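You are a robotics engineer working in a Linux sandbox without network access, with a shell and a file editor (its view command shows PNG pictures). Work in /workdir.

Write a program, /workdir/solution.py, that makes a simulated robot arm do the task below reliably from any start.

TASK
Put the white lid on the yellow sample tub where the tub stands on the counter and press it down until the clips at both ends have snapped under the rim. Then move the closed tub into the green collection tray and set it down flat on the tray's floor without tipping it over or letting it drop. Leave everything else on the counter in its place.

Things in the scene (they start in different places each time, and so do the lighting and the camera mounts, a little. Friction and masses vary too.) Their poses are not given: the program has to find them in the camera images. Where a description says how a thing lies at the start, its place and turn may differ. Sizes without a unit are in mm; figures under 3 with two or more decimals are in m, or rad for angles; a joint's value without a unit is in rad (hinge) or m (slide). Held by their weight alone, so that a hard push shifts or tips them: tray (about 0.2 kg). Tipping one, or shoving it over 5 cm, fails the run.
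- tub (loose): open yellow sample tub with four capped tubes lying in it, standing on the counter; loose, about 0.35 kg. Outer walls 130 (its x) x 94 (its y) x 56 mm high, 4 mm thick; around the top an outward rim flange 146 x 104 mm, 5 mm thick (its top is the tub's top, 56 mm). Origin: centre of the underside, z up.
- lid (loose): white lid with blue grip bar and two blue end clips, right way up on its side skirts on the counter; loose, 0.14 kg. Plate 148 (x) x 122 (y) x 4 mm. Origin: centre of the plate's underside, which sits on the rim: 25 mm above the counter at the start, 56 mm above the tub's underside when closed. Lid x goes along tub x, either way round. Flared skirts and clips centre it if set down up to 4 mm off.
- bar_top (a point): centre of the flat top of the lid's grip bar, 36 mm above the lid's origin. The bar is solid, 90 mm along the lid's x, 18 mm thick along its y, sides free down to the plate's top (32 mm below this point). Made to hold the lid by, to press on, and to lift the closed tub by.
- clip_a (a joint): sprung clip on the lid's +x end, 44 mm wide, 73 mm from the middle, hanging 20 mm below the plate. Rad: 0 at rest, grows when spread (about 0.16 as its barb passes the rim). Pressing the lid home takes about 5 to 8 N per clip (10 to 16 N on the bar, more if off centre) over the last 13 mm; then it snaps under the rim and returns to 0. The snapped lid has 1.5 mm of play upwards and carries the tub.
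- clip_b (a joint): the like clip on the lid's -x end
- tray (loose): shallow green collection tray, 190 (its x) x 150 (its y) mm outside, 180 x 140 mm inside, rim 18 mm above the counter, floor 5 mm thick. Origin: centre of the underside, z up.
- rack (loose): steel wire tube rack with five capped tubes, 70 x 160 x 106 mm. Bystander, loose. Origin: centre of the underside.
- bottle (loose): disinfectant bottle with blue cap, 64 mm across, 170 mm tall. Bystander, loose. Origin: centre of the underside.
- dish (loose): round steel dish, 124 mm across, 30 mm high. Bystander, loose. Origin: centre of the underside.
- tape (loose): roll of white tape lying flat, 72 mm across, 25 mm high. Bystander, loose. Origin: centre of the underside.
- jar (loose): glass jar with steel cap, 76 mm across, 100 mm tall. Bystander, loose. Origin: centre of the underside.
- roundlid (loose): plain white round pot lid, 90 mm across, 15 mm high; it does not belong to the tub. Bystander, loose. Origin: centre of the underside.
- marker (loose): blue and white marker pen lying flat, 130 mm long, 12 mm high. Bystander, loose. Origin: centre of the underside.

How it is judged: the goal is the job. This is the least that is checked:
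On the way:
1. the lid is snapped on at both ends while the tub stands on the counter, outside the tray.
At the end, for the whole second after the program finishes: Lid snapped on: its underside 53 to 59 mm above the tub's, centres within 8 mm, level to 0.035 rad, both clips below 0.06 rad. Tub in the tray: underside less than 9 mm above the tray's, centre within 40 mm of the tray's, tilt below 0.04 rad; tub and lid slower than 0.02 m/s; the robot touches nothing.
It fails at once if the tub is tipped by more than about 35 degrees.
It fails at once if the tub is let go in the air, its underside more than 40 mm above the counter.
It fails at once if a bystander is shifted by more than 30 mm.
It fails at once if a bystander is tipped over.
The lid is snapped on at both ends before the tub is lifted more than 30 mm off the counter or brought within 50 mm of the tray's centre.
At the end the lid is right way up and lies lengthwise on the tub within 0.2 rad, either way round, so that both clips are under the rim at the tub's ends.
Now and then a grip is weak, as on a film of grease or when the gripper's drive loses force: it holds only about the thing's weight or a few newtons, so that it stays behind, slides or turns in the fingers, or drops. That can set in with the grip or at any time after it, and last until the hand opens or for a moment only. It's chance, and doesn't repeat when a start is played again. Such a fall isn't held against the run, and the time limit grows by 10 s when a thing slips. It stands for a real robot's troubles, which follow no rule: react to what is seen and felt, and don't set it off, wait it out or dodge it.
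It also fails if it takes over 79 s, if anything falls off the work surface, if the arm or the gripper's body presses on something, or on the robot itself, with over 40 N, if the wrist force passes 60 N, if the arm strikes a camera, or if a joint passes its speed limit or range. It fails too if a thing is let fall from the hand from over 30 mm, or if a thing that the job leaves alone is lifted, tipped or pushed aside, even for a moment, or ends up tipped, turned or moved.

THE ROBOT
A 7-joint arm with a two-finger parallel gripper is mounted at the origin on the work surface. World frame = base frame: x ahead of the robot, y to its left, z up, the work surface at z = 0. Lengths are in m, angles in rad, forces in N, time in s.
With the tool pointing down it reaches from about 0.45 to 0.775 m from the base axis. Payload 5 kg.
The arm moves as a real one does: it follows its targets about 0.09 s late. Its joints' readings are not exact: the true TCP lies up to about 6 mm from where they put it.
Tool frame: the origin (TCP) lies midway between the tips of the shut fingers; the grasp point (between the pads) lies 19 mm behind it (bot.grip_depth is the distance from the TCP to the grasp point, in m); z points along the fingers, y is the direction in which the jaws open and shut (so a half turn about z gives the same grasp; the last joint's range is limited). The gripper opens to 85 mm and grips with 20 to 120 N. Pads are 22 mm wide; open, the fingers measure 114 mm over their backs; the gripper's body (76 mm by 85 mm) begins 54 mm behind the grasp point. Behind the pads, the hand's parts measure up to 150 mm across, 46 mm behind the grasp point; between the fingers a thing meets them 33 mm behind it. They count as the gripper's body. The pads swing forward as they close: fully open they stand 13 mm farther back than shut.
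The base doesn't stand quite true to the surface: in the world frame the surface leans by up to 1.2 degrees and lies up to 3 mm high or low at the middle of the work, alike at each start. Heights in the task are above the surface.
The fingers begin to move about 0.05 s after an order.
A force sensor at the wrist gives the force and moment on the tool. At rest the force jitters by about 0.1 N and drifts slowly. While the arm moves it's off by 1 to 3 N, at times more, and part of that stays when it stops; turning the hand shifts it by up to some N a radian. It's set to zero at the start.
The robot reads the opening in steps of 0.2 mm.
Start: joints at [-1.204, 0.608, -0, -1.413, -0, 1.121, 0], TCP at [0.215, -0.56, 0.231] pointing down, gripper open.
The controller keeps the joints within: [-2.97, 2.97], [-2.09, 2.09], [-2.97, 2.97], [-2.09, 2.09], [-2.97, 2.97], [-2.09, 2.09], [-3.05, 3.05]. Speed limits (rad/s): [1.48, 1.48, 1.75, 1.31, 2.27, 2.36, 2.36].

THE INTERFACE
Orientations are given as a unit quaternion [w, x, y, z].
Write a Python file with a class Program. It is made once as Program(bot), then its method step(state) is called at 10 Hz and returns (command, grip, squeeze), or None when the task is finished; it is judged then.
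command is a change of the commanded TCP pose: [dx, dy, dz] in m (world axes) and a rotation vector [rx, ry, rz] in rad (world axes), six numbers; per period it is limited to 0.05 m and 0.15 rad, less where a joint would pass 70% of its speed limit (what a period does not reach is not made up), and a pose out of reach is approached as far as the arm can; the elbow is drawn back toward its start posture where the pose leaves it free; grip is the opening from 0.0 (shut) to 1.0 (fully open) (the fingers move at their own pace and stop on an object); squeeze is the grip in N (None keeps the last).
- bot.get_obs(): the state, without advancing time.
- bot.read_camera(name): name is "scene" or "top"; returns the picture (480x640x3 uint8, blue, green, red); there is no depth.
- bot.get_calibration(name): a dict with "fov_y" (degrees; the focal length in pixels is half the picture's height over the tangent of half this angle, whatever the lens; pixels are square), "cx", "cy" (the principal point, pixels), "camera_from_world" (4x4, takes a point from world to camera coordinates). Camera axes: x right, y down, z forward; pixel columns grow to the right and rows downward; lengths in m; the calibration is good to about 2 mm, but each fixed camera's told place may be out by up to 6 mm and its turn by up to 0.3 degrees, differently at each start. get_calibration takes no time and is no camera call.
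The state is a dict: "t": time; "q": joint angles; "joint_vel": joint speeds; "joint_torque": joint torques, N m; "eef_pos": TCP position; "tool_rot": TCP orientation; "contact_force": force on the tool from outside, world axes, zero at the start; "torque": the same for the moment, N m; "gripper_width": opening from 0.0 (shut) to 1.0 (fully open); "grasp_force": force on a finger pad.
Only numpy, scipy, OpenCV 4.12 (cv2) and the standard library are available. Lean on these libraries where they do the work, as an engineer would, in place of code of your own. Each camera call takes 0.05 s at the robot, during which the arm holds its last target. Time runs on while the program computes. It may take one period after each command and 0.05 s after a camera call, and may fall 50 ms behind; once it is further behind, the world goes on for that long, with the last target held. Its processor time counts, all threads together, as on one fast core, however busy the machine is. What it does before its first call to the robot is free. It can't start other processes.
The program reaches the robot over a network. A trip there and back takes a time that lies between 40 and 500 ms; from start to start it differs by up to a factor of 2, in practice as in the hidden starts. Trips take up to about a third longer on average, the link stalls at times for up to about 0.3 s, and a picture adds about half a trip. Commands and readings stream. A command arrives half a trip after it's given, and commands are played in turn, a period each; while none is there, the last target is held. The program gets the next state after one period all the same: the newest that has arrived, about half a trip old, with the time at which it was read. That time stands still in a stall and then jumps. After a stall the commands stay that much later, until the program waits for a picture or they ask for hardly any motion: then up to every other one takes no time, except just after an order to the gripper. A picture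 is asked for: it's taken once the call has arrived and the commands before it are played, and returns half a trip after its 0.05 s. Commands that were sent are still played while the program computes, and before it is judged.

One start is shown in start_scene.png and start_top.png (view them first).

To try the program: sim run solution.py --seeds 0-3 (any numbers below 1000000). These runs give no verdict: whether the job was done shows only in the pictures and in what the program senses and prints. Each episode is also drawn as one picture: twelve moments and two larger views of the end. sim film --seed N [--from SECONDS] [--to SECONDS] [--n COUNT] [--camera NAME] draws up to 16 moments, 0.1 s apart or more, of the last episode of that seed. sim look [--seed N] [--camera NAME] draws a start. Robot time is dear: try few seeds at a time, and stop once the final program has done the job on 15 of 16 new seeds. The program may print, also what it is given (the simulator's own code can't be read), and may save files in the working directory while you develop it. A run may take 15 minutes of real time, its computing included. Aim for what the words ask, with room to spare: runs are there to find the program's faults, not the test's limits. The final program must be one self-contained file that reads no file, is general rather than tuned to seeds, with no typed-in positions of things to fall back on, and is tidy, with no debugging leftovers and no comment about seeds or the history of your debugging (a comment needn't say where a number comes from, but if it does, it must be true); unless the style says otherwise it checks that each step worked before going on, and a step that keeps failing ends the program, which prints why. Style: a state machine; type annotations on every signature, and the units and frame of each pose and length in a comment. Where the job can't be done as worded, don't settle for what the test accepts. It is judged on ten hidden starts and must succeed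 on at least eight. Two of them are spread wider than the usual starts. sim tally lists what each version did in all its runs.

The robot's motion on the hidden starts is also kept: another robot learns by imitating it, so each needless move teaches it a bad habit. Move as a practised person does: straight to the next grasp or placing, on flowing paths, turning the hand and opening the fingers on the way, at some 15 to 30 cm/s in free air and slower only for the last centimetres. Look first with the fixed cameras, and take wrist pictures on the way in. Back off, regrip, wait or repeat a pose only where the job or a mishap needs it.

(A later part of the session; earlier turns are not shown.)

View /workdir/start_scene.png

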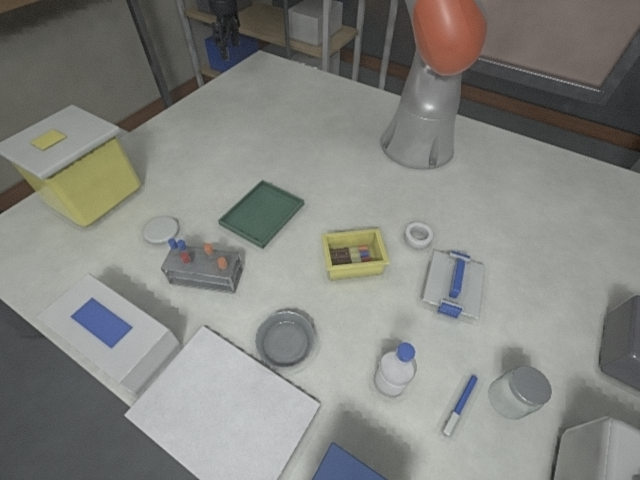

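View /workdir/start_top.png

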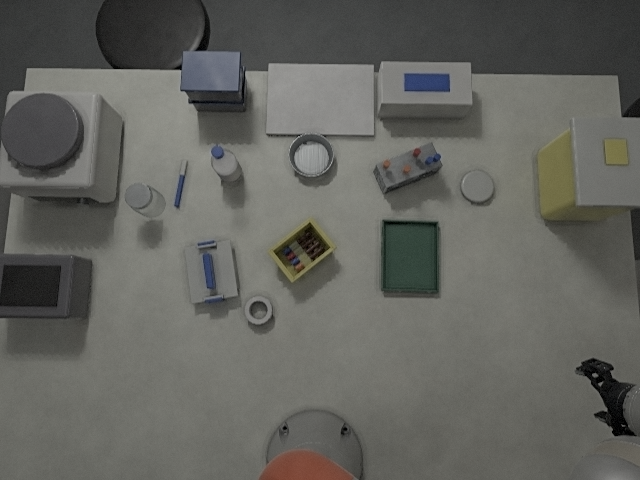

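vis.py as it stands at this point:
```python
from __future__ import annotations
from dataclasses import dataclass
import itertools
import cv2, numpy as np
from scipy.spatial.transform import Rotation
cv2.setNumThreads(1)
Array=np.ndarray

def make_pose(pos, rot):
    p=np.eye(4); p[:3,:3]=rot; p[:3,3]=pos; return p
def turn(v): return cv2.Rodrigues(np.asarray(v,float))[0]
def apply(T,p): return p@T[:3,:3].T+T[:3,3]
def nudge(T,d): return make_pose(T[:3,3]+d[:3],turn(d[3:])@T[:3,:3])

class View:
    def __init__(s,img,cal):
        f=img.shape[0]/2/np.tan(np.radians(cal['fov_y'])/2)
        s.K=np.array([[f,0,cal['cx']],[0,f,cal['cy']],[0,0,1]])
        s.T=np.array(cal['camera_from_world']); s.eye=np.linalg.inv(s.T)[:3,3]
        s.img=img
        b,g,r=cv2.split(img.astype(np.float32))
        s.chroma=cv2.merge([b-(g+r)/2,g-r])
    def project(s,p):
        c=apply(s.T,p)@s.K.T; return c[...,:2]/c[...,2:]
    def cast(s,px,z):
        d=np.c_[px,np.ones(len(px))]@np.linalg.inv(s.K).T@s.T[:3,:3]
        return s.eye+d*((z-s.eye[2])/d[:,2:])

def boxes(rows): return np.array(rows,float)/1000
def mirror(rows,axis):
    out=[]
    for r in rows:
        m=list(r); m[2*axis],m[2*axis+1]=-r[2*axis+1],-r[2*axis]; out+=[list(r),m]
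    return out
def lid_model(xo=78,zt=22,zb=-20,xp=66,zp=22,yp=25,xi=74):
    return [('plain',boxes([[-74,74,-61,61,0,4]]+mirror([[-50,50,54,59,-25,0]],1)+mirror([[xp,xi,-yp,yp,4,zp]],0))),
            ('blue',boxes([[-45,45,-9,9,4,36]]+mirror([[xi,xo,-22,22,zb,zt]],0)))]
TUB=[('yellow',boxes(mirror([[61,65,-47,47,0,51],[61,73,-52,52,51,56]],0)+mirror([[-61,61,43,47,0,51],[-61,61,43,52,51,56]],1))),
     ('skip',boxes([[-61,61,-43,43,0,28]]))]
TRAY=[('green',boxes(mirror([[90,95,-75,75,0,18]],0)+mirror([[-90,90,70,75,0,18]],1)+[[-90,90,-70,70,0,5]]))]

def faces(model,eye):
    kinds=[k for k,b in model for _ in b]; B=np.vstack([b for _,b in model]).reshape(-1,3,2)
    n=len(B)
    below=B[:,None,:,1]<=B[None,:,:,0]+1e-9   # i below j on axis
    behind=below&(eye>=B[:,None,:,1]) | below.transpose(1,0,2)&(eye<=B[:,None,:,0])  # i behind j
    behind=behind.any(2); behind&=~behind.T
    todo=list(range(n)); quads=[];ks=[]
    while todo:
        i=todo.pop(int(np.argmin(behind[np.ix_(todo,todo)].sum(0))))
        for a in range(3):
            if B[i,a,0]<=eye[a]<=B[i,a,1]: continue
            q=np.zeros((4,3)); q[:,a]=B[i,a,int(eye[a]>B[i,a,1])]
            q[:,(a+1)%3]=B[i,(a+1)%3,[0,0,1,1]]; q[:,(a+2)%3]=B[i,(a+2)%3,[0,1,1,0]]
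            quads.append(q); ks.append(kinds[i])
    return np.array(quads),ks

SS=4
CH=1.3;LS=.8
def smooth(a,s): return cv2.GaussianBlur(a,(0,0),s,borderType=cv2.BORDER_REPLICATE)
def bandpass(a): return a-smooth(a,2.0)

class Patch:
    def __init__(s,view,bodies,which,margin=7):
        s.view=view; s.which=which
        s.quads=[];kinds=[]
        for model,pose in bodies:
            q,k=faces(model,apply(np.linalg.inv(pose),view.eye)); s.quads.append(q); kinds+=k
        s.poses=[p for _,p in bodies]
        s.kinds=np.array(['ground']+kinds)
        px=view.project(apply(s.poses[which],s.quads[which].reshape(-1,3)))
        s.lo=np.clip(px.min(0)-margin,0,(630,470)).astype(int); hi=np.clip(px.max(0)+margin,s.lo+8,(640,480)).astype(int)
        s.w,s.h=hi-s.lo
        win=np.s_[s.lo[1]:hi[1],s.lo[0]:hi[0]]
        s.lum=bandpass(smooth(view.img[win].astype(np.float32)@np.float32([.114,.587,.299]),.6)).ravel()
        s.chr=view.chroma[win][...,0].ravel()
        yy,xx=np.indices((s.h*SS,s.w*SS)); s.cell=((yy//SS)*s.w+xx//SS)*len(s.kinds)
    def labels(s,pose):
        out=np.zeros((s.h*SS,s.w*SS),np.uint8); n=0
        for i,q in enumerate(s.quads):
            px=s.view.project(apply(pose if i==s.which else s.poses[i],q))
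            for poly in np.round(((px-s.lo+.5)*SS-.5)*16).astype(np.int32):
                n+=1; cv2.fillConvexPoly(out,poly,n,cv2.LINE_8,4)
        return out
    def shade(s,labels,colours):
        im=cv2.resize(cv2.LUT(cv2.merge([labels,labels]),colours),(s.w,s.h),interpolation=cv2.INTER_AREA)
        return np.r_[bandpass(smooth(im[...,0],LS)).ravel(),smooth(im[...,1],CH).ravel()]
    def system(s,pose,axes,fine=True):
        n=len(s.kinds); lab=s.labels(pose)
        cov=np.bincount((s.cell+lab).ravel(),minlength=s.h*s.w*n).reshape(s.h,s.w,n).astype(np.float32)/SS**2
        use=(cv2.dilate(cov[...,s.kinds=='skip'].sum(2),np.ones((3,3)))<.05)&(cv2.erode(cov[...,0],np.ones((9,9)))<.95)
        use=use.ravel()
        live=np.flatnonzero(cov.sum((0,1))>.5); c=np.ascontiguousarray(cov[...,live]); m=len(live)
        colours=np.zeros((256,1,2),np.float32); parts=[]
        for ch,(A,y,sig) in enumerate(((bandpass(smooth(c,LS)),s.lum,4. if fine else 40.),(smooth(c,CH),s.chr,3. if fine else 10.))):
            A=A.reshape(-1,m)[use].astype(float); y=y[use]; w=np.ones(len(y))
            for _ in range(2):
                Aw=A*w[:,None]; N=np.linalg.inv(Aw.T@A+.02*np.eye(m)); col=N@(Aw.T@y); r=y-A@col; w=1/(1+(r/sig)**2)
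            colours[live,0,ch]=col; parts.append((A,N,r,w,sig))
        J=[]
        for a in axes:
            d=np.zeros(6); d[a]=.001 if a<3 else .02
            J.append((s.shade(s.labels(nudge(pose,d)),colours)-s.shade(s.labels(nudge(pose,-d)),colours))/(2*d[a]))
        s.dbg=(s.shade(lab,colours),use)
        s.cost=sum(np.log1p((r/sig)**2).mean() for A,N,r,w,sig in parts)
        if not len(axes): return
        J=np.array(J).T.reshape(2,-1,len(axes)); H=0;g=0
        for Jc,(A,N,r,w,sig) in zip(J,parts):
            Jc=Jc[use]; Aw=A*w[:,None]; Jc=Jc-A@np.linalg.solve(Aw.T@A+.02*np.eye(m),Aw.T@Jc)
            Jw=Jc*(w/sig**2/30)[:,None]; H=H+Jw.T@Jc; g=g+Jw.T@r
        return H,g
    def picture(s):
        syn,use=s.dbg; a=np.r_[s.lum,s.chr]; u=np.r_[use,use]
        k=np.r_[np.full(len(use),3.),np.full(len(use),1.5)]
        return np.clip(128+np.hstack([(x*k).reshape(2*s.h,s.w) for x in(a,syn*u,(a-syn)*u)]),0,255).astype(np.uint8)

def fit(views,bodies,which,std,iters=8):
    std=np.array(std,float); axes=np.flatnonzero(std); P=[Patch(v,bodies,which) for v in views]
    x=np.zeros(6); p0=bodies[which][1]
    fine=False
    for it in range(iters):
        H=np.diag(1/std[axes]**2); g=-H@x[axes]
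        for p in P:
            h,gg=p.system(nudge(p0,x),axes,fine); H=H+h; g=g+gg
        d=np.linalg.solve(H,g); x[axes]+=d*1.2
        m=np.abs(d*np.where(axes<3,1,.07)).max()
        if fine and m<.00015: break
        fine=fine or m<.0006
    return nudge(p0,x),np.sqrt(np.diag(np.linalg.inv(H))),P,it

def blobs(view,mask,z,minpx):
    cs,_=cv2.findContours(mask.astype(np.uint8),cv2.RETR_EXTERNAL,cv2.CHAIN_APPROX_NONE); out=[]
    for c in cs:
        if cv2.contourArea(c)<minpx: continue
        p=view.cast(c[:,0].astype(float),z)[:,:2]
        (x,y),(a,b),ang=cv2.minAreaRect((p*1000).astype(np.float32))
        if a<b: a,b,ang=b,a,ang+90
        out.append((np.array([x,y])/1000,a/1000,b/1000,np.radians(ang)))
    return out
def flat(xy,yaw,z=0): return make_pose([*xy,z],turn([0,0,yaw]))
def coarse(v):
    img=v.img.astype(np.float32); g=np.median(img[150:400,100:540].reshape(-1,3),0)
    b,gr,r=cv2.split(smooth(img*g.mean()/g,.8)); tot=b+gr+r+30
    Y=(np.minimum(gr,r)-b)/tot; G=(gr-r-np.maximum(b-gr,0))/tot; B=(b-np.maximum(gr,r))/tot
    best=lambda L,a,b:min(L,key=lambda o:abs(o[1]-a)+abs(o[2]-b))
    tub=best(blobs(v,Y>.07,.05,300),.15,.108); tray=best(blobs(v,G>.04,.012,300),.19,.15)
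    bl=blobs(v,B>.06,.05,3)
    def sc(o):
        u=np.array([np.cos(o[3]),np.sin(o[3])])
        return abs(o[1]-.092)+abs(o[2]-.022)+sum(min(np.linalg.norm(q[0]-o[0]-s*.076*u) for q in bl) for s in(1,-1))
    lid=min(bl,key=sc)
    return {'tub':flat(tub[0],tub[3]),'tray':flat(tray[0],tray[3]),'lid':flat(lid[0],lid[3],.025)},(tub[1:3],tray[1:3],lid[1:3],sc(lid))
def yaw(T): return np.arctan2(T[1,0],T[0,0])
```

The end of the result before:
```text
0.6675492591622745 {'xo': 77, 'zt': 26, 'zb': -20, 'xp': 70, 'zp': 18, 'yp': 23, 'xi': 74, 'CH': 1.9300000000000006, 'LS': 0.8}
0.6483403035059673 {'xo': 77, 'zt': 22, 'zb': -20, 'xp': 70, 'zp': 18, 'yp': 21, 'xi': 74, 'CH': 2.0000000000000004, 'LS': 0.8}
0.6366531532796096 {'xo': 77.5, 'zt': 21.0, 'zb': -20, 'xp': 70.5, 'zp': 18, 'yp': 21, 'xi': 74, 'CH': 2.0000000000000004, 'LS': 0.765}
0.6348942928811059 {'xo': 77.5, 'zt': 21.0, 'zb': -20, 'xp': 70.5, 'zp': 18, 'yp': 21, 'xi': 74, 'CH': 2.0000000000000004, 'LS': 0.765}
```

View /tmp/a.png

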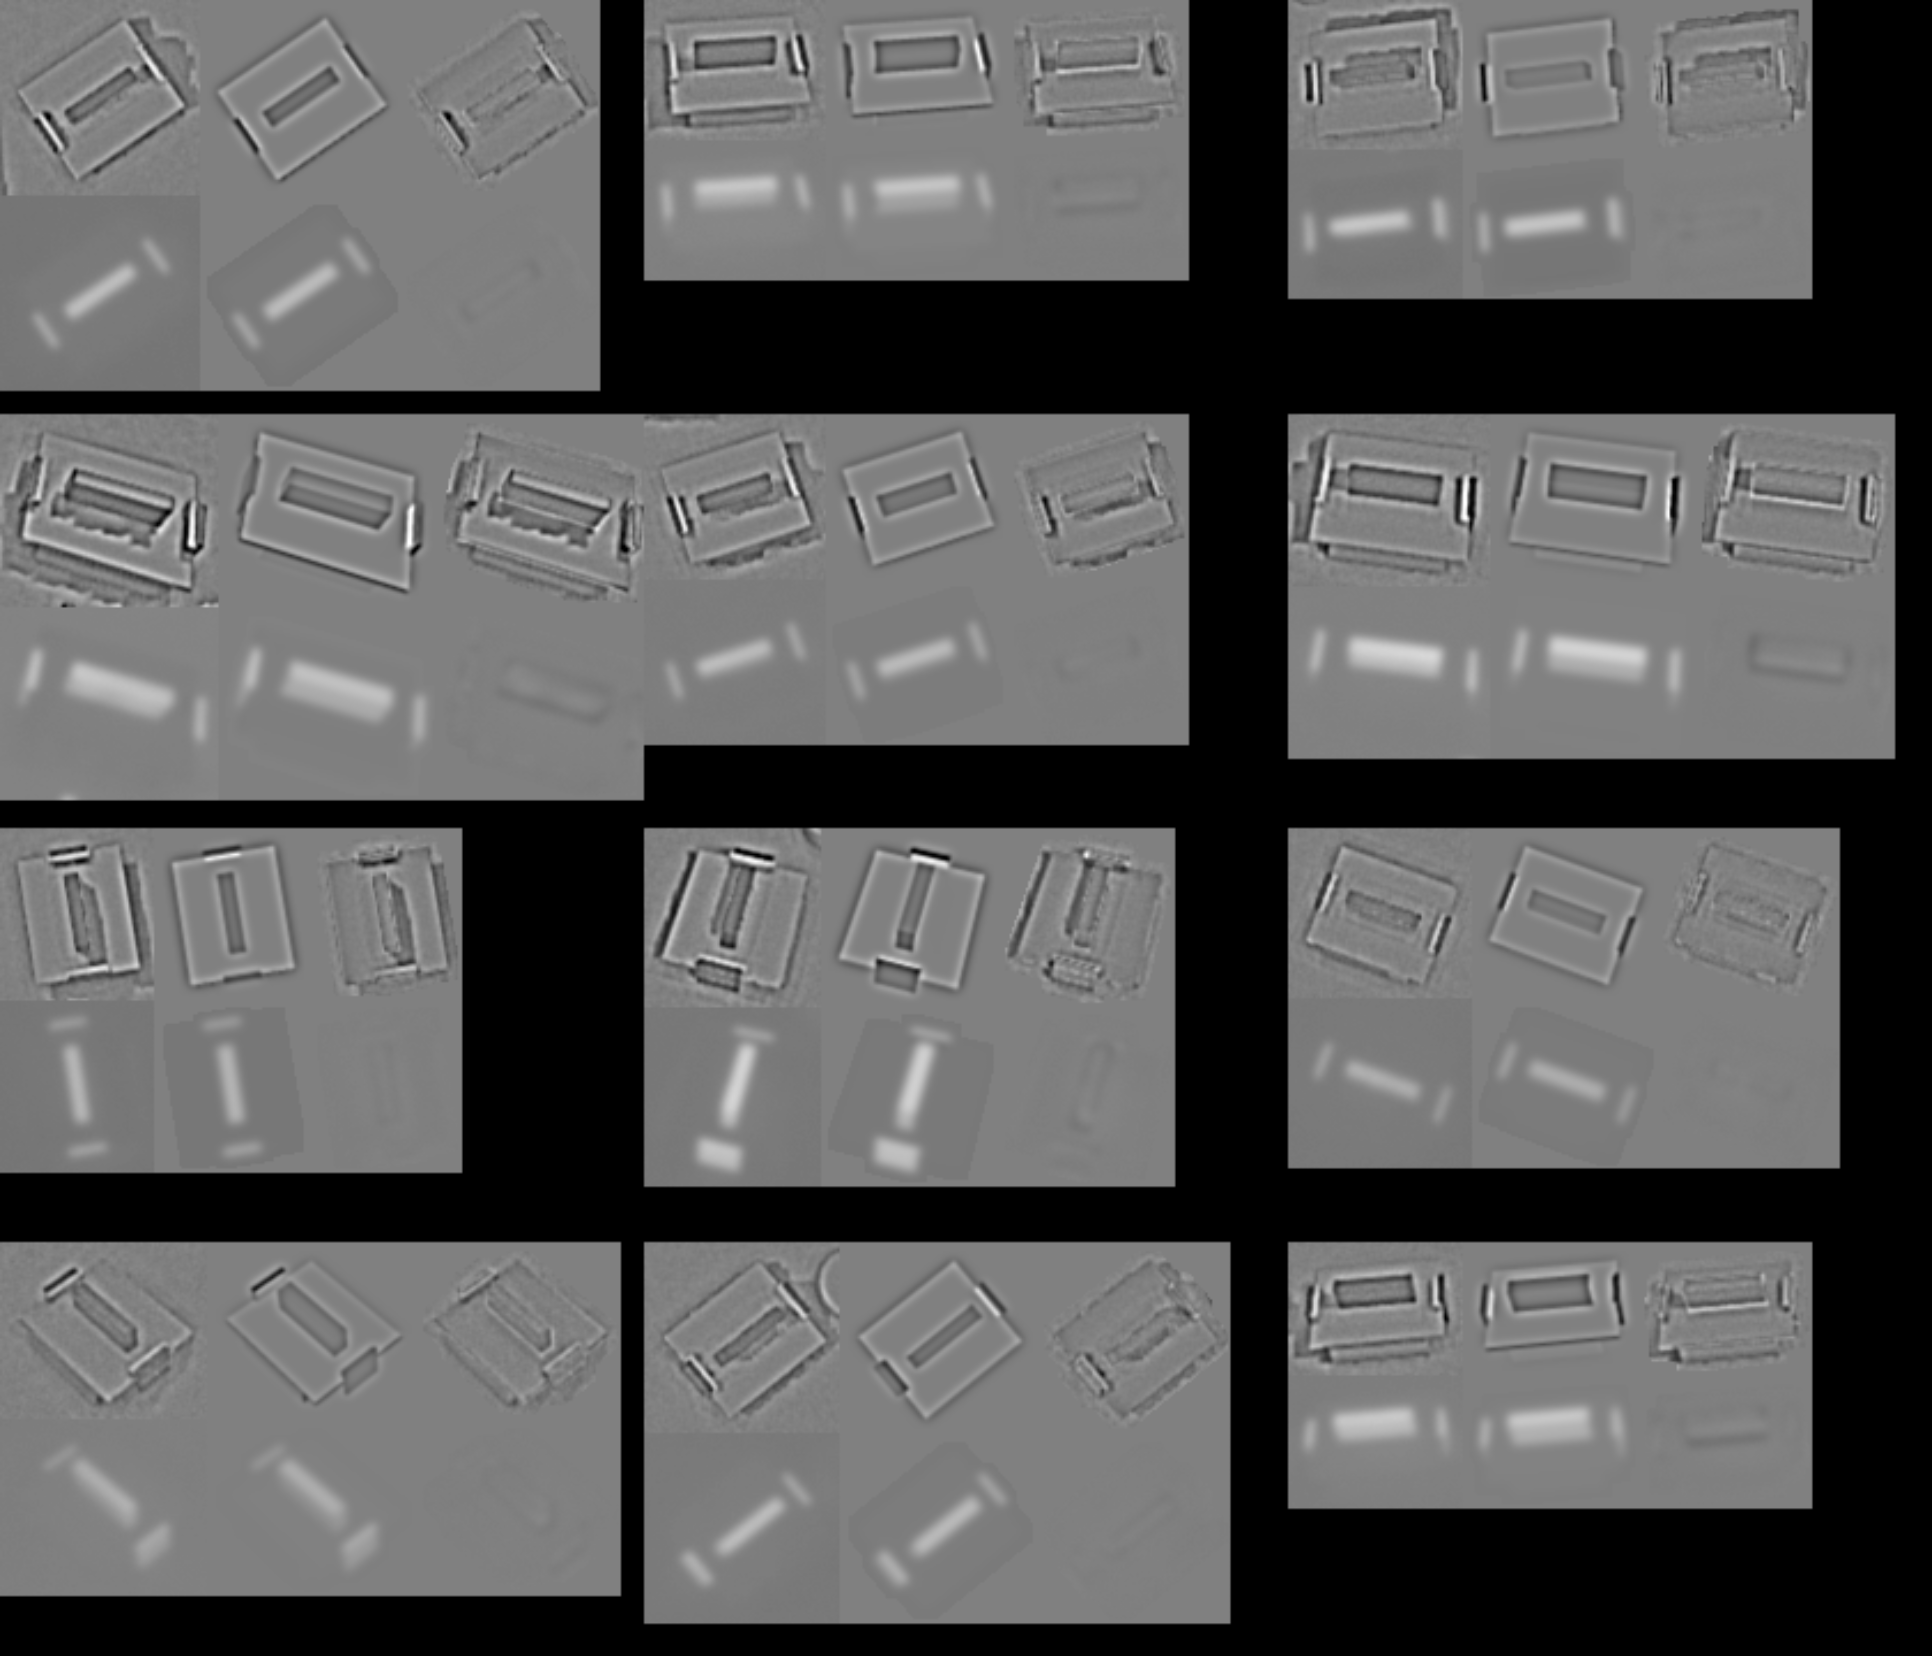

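```bash
cd /workdir; sed -i 's/^CH=1.3;LS=.8/CH=2.0;LS=.77/; s/def lid_model(.*/def lid_model(xo=77.5,zt=21,zb=-20,xp=70.5,zp=18,yp=21,xi=74,bx=45,by=9,bz=36,pz=4):/; s/\[\[-45,45,-9,9,4,36\]\]/[[-bx,bx,-by,by,pz,bz]]/; s/\[-74,74,-61,61,0,4\]/[-74,74,-61,61,0,pz]/; s/-yp,yp,4,zp/-yp,yp,pz,zp/' vis.py
cat vis.py > probe2.py; cat >> probe2.py <<'E'

import pickle,time
np.set_printoptions(precision=2,suppress=True,linewidth=200)
def wrap(a): return (a+np.pi/2)%np.pi-np.pi/2
DOWN=np.diag([1.,-1,-1])
class Program:
    def __init__(s,bot): s.bot=bot; s.g=s.run(); s.log=[]; s.grip=1.;s.pics={};s.tag=''
    def step(s,st):
        s.st=st
        r=next(s.g,None)
        if r is None:
            pickle.dump((s.log,s.pics),open('data/run%d.pkl'%(s.pics['start']['cal']['top']['camera_from_world'][0][3]*1e5),'wb')); return None
        s.log.append((s.tag,st,s.p.copy()))
        return r,s.grip,60.
    def snap(s,name):
        d={'cal':{n:s.bot.get_calibration(n) for n in('top','scene')}}
        for n in('scene','top'): d[n]=s.bot.read_camera(n)
        d['st']=s.bot.get_obs(); s.pics[name]=d
        return [View(d[n],d['cal'][n]) for n in('top','scene')]
    def to(s,p,y):
        c=np.r_[p-s.p,0,0,y-s.y]; s.p=np.array(p); s.y=y; return c
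    def move(s,p,y,v=.2):
        a=np.array([np.hypot(*s.p[:2]),np.arctan2(s.p[1],s.p[0]),s.p[2],s.y]); b=np.array([np.hypot(*p[:2]),np.arctan2(p[1],p[0]),p[2],y])
        n=int(max(np.linalg.norm(p-s.p)/v,abs(y-s.y)/.8,.3)*10)+2
        for i in range(1,n+1):
            u=i/n;u=u*u*(3-2*u); c=a+(b-a)*u
            yield s.to(np.array([c[0]*np.cos(c[1]),c[0]*np.sin(c[1]),c[2]]),c[3])
    def wait(s,n):
        for _ in range(n): yield np.zeros(6)
    def run(s):
        s.p=s.st['eef_pos'].copy(); s.y=-1.204
        V=s.snap('start'); c,_=coarse(V[0]); L=lid_model()
        lid,tub,tray=[fit(V[:1],[(m,c[k])],0,[.02,.02,0,0,0,.2])[0] for k,m in(('lid',L),('tub',TUB),('tray',TRAY))]
        tubs=fit(V[1:],[(TUB,tub)],0,[.02,.02,0,0,0,.2],14)[0]
        print('lid',lid[:3,3]*1e3,'tub',tub[:3,3]*1e3,tubs[:3,3]*1e3)
        az=lambda T:np.arctan2(T[1,3],T[0,3])
        y=az(lid)+wrap(yaw(lid)-az(lid)); s.grip=.6; s.tag='reach'
        yield from s.move(np.r_[lid[:2,3],.12],y)
        yield from s.move(np.r_[lid[:2,3],.040],y,.1)
        yield from s.wait(3); s.tag='close'; s.grip=0
        yield from s.wait(9); s.snap('grasp'); s.tag='lift'
        yield from s.move(np.r_[lid[:2,3],.115],y,.1)
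        y=az(tub)+wrap(yaw(tub)-az(tub))
        yield from s.move(np.r_[tub[:2,3],.115],y)
        yield from s.wait(3); V=s.snap('hover')
        tool=flat(s.p[:2],y,s.p[2])
        G=[('skip',boxes([[-16,16,-40,40,-3,45],[-28,28,-70,70,45,70],[-45,45,-70,70,70,300]]))]
        l0=flat(s.p[:2],y,s.p[2]-.015)
        h,sd,P,it=fit(V[1:],[(TUB,tubs),(L,l0),(G,tool)],1,[.02,.02,0,0,0,.2],14)
        d=(tubs-h)[:2,3]; dy=wrap(yaw(tubs)-yaw(h)); print('corr',d*1e3,dy,sd*1e3,it)
        yield from s.move(np.r_[s.p[:2]+d,.105],y+dy); s.tag='press'
        yield from s.wait(3); f0=s.st['contact_force'].copy()
        while s.p[2]>.055 and s.st['contact_force'][2]-f0[2]<24:
            yield s.to(s.p-[0,0,.001 if s.p[2]>.078 else .0006],s.y)
        yield from s.wait(4); s.snap('pressed'); s.tag='lift2'
        yield from s.move(np.r_[s.p[:2],.12],s.y,.05); yield from s.wait(4); s.snap('lifted')
        y=az(tray)+wrap(yaw(tray)-az(tray)); s.tag='carry'
        yield from s.move(np.r_[tray[:2,3],.12],y); yield from s.wait(3); s.snap('overtray')
        yield from s.move(np.r_[tray[:2,3],.09],y);s.tag='set'; yield from s.wait(2);f0=s.st['contact_force'].copy()
        while s.p[2]>.06 and s.st['contact_force'][2]-f0[2]<7:
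            yield s.to(s.p-[0,0,.001],s.y)
        yield from s.wait(3); s.grip=.6; s.tag='open'; yield from s.wait(6)
        yield from s.move(np.r_[tray[:2,3],.16],y); s.snap('end')
E
sim run probe2.py --seeds 0-1; ls data pics
```

```text
seed 0: stopped at 16.47 s: the force at the wrist passed 60 N (16.47 s, 0.25 s of it while the program computed)
  peaks (forces smoothed over 0.04 s; joint_speed as a share of its limit): {'wrist_N': 60.41, 'joint_speed': 0.34}
  printed:
    lid [492.33  14.05  25.  ] tub [399.47 241.36   0.  ] [380.86 238.64   0.  ]
    corr [-10.45  -4.85] -0.027897505053900318 [0.5  0.37 9.23] 6
seed 1: stopped at 17.43 s: the force at the wrist passed 60 N (17.43 s, 0.2 s of it while the program computed)
  peaks (forces smoothed over 0.04 s; joint_speed as a share of its limit): {'wrist_N': 61.2, 'joint_speed': 0.33}
  printed:
    lid [530.97 344.04  25.  ] tub [416.53  89.12   0.  ] [424.07  82.11   0.  ]
    corr [17.54 -9.23] -0.01314213751357407 [ 0.83  1.19 15.74] 7
seed 0 drawn, picture: /workdir/pics/film_14_0.png
seed 1 drawn, picture: /workdir/pics/film_14_1.png
2 run
data:
R.pkl
s00.pkl
s01.pkl
s02.pkl
s03.pkl
s04.pkl
s05.pkl
s06.pkl
s07.pkl
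s08.pkl
s09.pkl
s10.pkl
s11.pkl

pics:
film_14_0.png
film_14_1.png
look_1.png
look_10.png
look_11.png
look_12.png
look_2.png
look_3.png
look_4.png
look_5.png
look_6.png
look_7.png
look_8.png
look_9.png
part_0_0.png
```

View /workdir/pics/film_14_0.png

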